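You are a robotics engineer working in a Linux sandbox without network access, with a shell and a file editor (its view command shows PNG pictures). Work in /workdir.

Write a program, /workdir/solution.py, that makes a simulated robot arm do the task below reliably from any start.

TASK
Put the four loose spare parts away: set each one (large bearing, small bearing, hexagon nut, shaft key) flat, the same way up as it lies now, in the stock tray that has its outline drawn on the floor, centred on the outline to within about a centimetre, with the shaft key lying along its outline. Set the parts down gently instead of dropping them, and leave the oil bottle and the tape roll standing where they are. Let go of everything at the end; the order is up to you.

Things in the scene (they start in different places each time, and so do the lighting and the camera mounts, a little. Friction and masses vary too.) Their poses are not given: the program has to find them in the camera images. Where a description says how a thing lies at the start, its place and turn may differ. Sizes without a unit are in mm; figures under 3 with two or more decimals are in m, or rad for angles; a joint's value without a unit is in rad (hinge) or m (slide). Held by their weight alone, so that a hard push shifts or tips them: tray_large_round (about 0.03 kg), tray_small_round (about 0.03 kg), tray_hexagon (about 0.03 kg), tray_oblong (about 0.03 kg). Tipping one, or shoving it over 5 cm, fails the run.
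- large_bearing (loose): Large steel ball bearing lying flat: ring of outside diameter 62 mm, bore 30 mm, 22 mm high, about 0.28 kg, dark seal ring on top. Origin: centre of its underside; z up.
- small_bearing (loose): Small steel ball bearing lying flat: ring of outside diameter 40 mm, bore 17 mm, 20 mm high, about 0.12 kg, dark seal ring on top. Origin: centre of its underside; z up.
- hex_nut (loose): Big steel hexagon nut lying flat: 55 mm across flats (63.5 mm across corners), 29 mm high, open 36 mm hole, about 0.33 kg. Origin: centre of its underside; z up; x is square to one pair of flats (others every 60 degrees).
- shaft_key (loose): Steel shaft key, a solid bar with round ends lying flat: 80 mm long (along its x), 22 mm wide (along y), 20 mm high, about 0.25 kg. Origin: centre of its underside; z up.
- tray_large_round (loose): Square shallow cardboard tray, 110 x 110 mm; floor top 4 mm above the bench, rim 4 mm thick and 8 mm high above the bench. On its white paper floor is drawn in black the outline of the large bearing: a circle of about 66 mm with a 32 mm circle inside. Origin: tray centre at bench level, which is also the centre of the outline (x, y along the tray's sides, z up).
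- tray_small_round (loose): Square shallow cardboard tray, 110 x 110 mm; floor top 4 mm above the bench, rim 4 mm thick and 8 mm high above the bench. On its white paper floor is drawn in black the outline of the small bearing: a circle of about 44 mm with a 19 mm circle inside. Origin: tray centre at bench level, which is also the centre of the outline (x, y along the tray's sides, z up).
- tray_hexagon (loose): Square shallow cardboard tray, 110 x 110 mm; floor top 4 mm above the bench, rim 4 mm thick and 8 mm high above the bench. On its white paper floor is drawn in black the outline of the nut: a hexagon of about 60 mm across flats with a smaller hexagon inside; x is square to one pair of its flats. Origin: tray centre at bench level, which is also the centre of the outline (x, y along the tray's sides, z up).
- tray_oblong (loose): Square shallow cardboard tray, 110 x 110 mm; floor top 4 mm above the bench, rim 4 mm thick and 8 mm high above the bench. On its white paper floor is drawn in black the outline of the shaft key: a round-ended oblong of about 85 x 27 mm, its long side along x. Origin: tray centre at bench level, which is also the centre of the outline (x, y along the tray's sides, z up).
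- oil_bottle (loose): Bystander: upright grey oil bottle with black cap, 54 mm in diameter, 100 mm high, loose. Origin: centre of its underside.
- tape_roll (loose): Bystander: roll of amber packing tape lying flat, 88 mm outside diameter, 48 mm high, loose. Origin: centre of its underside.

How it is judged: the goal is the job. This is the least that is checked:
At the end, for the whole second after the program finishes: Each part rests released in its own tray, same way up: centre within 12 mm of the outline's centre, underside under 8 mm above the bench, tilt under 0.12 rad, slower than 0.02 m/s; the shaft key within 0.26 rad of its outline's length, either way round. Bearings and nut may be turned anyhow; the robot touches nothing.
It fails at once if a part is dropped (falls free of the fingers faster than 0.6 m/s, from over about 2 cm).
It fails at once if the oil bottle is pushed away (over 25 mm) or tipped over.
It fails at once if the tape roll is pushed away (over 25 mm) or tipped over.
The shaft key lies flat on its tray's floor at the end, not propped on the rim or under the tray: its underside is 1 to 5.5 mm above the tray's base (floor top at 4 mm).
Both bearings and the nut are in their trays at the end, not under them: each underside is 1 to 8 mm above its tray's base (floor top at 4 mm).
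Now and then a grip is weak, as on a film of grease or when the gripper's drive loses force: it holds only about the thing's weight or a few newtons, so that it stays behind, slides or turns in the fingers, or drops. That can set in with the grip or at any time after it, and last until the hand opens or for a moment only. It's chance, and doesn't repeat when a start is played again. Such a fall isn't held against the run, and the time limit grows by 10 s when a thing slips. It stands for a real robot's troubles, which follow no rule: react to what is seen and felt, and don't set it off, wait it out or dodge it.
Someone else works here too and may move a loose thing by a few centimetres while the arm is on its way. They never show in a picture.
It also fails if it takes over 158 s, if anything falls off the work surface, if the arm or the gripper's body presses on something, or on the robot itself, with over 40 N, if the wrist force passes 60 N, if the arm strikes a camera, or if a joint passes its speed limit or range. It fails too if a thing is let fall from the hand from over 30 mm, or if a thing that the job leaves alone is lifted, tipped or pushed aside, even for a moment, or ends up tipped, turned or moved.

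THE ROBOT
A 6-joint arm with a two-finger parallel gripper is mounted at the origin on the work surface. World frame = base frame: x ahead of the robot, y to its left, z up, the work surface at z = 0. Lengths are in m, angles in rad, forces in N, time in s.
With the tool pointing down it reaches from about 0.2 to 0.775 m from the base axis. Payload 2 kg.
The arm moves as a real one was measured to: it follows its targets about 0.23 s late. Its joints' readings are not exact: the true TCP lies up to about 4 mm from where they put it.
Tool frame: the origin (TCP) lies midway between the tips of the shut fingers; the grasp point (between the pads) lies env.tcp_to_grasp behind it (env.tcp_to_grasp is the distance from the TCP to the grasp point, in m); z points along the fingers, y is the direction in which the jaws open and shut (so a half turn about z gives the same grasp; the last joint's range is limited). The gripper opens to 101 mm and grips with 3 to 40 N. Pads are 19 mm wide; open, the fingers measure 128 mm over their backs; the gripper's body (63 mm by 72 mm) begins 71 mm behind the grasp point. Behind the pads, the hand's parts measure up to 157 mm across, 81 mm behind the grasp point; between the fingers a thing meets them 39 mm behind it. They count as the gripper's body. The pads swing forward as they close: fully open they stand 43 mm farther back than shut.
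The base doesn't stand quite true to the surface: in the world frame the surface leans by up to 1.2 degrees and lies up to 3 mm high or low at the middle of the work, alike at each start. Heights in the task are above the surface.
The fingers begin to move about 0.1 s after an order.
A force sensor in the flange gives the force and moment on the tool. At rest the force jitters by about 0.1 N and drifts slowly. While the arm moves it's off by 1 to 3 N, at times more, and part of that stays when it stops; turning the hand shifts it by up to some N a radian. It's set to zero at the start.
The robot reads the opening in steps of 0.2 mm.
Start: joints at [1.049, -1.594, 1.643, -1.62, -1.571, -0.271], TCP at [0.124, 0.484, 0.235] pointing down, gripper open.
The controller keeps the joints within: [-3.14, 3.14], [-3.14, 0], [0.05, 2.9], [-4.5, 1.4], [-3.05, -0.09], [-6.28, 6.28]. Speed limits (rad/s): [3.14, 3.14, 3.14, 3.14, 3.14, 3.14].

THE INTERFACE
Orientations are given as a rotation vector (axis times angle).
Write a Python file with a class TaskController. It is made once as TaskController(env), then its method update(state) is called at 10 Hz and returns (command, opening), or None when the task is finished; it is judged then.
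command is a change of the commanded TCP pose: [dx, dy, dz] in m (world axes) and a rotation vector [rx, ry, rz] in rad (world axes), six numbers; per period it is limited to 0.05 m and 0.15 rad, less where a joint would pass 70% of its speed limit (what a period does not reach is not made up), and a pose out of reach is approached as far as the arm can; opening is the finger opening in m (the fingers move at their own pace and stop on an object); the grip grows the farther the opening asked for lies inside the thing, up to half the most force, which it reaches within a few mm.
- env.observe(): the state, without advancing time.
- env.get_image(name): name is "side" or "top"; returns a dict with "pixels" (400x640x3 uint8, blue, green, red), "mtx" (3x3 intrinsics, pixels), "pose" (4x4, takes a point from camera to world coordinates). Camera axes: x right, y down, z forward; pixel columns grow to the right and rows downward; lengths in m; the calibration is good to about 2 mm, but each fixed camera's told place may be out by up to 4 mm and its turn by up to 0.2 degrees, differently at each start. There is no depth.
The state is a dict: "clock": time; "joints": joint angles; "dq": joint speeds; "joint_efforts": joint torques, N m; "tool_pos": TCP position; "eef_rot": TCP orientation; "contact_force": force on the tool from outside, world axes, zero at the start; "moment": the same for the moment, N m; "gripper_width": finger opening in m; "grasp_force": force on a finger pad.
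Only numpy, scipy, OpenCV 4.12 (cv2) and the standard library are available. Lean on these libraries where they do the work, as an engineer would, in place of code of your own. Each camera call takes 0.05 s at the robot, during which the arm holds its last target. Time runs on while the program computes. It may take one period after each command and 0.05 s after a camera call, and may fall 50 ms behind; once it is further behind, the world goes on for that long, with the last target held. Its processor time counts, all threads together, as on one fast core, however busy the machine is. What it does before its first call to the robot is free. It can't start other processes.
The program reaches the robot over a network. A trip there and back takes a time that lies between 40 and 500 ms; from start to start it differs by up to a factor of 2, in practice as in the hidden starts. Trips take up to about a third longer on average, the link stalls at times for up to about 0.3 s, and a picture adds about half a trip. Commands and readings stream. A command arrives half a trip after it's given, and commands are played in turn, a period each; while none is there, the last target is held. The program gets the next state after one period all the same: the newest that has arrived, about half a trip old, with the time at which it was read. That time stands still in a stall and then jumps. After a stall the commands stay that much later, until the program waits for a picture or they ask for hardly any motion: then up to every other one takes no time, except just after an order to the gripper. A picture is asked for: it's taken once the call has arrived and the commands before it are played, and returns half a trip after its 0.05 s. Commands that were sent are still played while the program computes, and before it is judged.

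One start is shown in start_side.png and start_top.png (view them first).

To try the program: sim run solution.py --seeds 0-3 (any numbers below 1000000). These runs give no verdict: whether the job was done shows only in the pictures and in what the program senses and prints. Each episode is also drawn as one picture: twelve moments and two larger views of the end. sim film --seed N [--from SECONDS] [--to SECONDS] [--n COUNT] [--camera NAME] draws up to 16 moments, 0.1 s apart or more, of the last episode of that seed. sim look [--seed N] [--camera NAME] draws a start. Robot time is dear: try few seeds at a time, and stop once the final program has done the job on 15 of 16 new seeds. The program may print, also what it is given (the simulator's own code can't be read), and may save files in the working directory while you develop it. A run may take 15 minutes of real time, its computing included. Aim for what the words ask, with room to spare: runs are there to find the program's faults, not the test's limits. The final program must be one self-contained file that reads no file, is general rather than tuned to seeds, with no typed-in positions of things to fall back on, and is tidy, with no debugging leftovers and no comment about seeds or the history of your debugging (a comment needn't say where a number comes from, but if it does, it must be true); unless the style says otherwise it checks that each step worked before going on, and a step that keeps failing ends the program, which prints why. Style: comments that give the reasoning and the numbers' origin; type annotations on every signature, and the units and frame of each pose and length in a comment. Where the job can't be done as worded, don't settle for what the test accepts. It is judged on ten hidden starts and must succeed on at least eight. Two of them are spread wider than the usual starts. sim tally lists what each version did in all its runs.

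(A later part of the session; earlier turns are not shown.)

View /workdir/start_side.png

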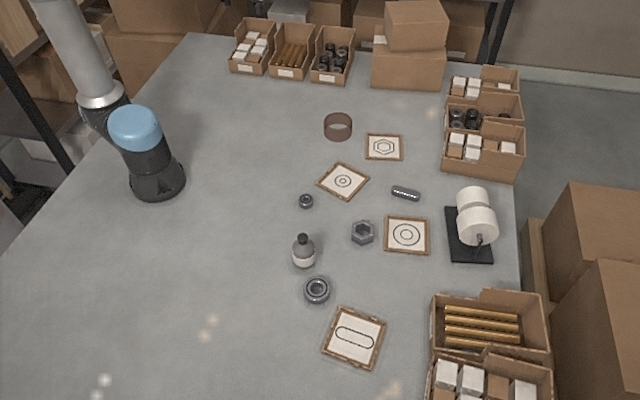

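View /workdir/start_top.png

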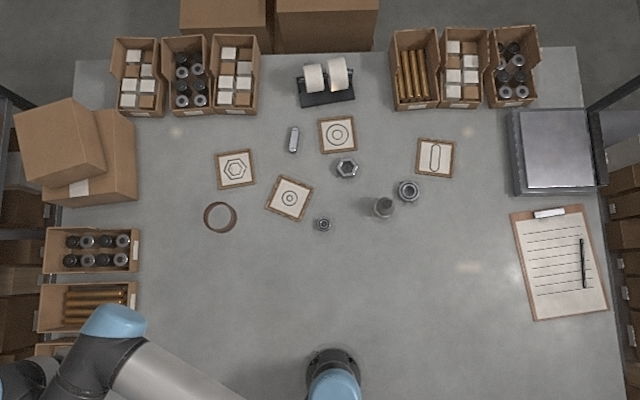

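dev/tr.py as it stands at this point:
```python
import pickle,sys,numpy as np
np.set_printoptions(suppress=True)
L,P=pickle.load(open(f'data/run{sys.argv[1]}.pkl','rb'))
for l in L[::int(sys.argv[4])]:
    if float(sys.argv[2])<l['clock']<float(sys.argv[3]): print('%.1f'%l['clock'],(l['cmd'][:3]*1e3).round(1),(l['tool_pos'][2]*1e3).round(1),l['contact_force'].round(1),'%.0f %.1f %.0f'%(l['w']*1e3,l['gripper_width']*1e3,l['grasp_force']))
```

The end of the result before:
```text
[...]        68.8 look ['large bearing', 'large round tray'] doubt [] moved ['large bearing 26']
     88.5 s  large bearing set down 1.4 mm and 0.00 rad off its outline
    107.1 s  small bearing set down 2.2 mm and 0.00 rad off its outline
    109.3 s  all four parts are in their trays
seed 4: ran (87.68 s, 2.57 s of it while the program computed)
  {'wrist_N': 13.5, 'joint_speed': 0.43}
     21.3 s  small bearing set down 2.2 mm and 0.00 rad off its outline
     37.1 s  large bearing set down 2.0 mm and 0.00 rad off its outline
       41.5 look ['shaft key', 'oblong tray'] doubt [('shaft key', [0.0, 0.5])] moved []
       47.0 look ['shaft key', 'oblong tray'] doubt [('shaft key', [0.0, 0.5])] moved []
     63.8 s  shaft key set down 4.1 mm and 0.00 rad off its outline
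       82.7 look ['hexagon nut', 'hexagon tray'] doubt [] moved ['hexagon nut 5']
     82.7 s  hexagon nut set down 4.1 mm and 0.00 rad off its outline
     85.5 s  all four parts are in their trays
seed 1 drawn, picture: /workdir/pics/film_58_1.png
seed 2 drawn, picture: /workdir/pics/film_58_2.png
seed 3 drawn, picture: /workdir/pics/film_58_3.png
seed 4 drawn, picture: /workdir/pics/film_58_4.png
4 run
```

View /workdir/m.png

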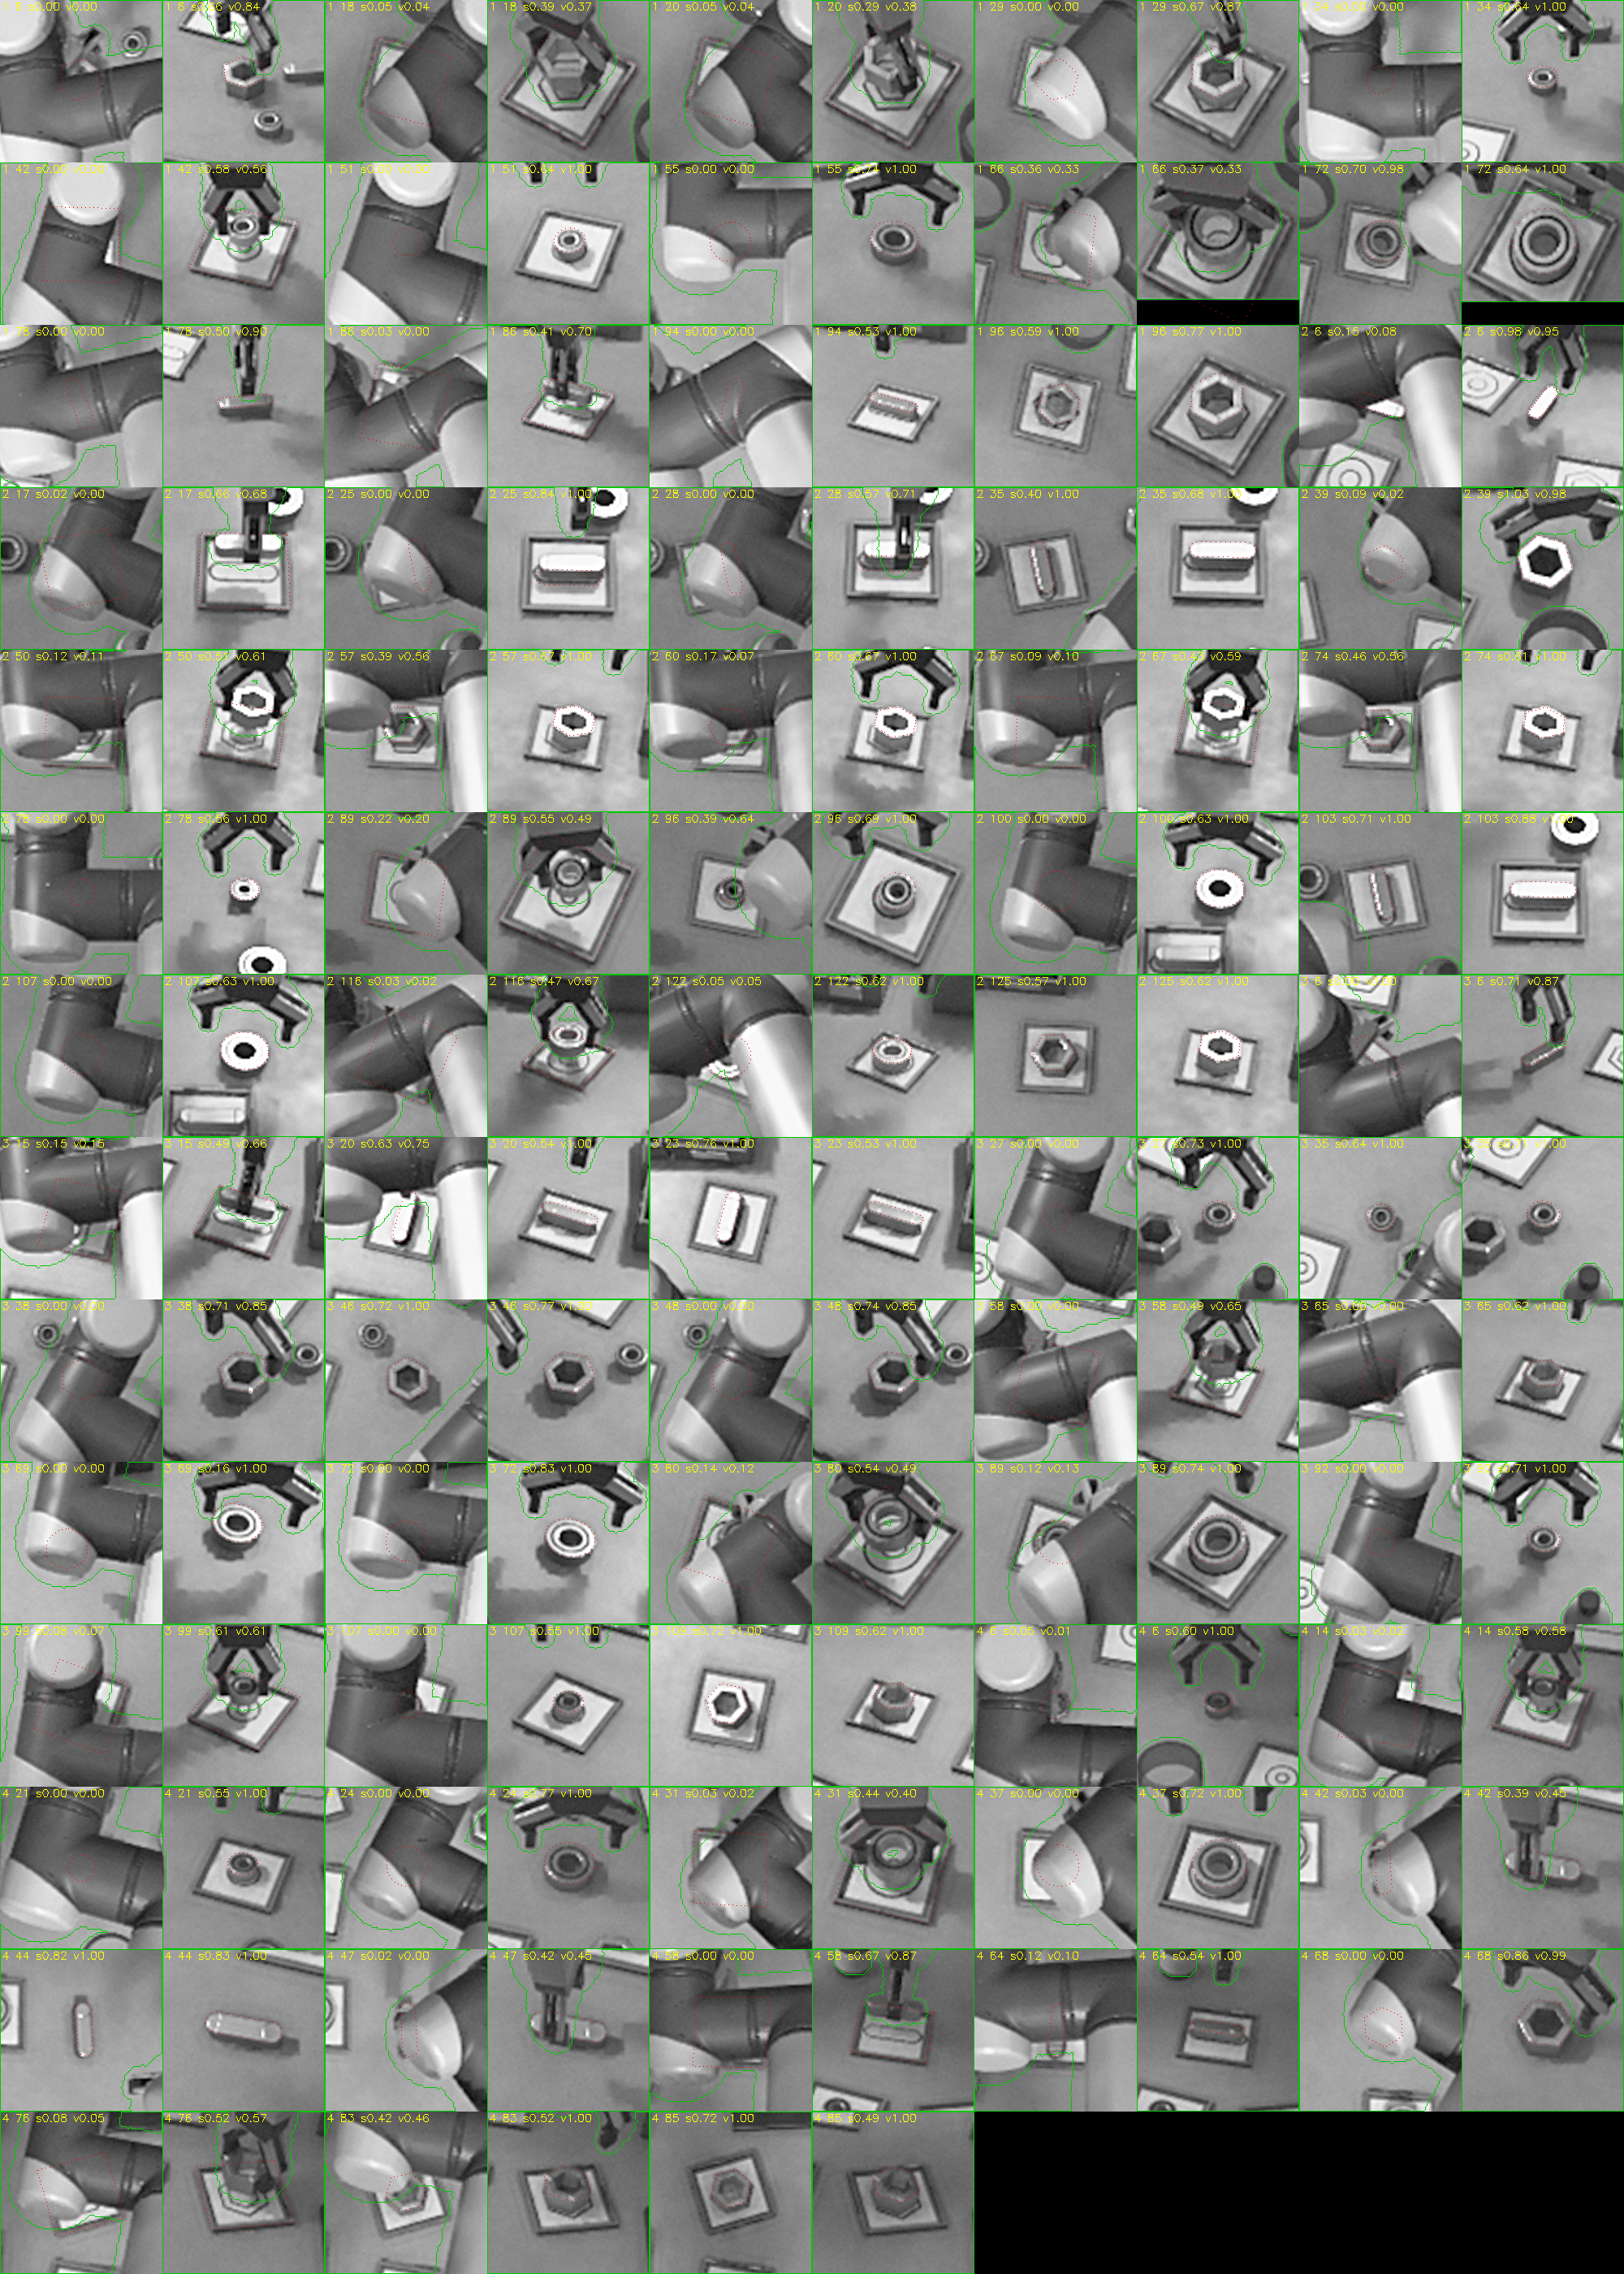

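```bash
cd /workdir; python3 dev/tr.py 3 30.3 32.6 1; echo; python3 dev/tr.py 3 42.2 43.5 1; python3 - <<'E'
import pickle,numpy as np
for s in (1,2,3,4):
    L,P=pickle.load(open(f'data/run{s}.pkl','rb'))
    print(s,[(round(l['clock'],1),l['contact_force'].round().tolist()) for l in L if np.linalg.norm(l['contact_force'])>13])
E
```

```text
30.3 [513.8 -36.4   0.4] 2.9 [-0.1 -0.6 -0.1] 66 65.9 0
30.4 [513.8 -36.4   0.4] 2.6 [ 0.1 -0.4  0.2] 66 65.9 0
30.5 [513.8 -36.4   0.4] 2.4 [-0.1 -0.3 -0.3] 66 65.9 0
30.6 [513.8 -36.4   0.4] 1.8 [-0.  -0.6 -0.1] 60 65.9 0
30.7 [513.8 -36.4   0.4] 1.1 [ 0.1 -0.1  0.1] 55 65.9 0
30.8 [513.8 -36.4   0.4] 0.7 [-0.   0.2  0. ] 49 65.9 0
30.9 [513.8 -36.4   0.4] 0.5 [-0. -0.  0.] 43 61.9 0
31.0 [513.8 -36.4   0.4] 0.4 [-0.2 -0.  -0. ] 38 55.6 0
31.1 [513.8 -36.4   0.4] 0.4 [0.2 0.1 0.3] 32 49.9 0
31.2 [513.8 -36.4   0.4] 0.4 [ 0. -0. -0.] 32 44.2 0
31.3 [513.8 -36.4   0.4] 0.4 [ 1.3 -0.1  2.5] 32 40.3 4
31.4 [513.8 -36.4   0.4] 0.6 [-0.6  0.   4.2] 32 39.4 18
31.5 [513.8 -36.4   3. ] 0.6 [ 0.5 -0.2 -0.4] 32 39.6 14
31.6 [513.8 -36.4  10. ] 0.4 [ 0.1 -0.2  0.4] 32 40.5 3
31.7 [513.8 -36.4  18.7] 0.4 [ 0.1 -0.2  0.2] 32 40.5 3
31.8 [513.8 -36.4  25.7] 0.7 [-0.1 -0.3 -0.6] 32 40.5 3
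31.9 [513.8 -36.4  28.4] 2.5 [ 0.3  0.3 -1.8] 32 40.5 2
32.0 [513.8 -36.4  28.4] 6.3 [-0.1 -0.1 -1.1] 32 39.0 2
32.1 [513.8 -36.4  28.4] 13.6 [ 0.3 -1.1 -0.5] 32 38.7 3
32.2 [513.8 -36.4  28.4] 19.9 [-0.6 -0.1 -0.5] 38 32.0 0
32.3 [513.8 -36.4  28.4] 24.0 [-0.2 -0.1 -0.4] 43 32.0 0
32.4 [513.8 -36.4  28.4] 26.5 [-0.5 -0.4 -0.6] 49 32.0 0
32.5 [513.8 -36.4  28.4] 27.6 [-0.7 -0.6 -0.7] 54 36.8 0

42.3 [447.3 -87.8  -4.4] -4.1 [-0.  -0.6 -0.6] 64 81.0 0
42.4 [447.3 -87.8  -4.4] -4.3 [ 0.3 -0.8 -1.1] 58 77.9 0
42.5 [447.3 -87.8  -4.4] -4.3 [ 0.3 -0.5 -0.9] 53 71.3 0
42.6 [447.3 -87.8  -4.4] -4.3 [ 0.4 -0.4 -0.6] 47 66.7 0
42.7 [447.3 -87.8  -4.4] -4.4 [-0.  -0.1 -0.6] 47 59.9 0
42.8 [447.3 -87.8  -4.4] -4.4 [-3.3 -0.3 20.2] 53 54.8 17
42.9 [447.3 -87.8  -4.4] -4.2 [ 0.1 -0.2  2.8] 58 54.7 20
43.0 [447.3 -87.8  -4.4] -4.2 [-0.2  0.1  2.3] 64 54.5 23
43.1 [447.3 -87.8  -4.4] -4.2 [ 0.1 -0.1  2. ] 69 54.5 23
43.2 [447.3 -87.8  -4.4] -4.3 [ 0.4 -0.1 -0.1] 75 57.9 0
43.3 [447.3 -87.8  -4.4] -4.4 [ 0.2 -0.1  0.2] 75 62.2 0
43.4 [447.3 -87.8  -4.4] -4.4 [-0.1 -0.5  0.4] 75 68.5 0
1 [(27.2, [-5.0, 2.0, 14.0]), (38.5, [-1.0, 2.0, 13.0]), (70.4, [-2.0, 4.0, 13.0]), (82.9, [-7.0, 3.0, 14.0]), (91.8, [-8.0, -1.0, 12.0])]
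2 [(23.2, [-6.0, 0.0, 12.0]), (23.3, [-6.0, 1.0, 13.0]), (31.5, [-6.0, 1.0, 13.0]), (31.6, [-9.0, 1.0, 19.0]), (31.7, [-10.0, 1.0, 24.0]), (31.8, [-10.0, 2.0, 23.0]), (55.2, [-8.0, -1.0, 14.0]), (55.3, [-7.0, -0.0, 13.0]), (72.2, [-6.0, -0.0, 12.0]), (72.4, [-7.0, -0.0, 14.0]), (93.9, [-5.0, 3.0, 14.0]), (94.0, [-5.0, 3.0, 14.0])]
3 [(10.6, [-1.0, -4.0, 14.0]), (42.8, [-3.0, -0.0, 20.0]), (74.7, [-6.0, 0.0, 17.0])]
4 []
```

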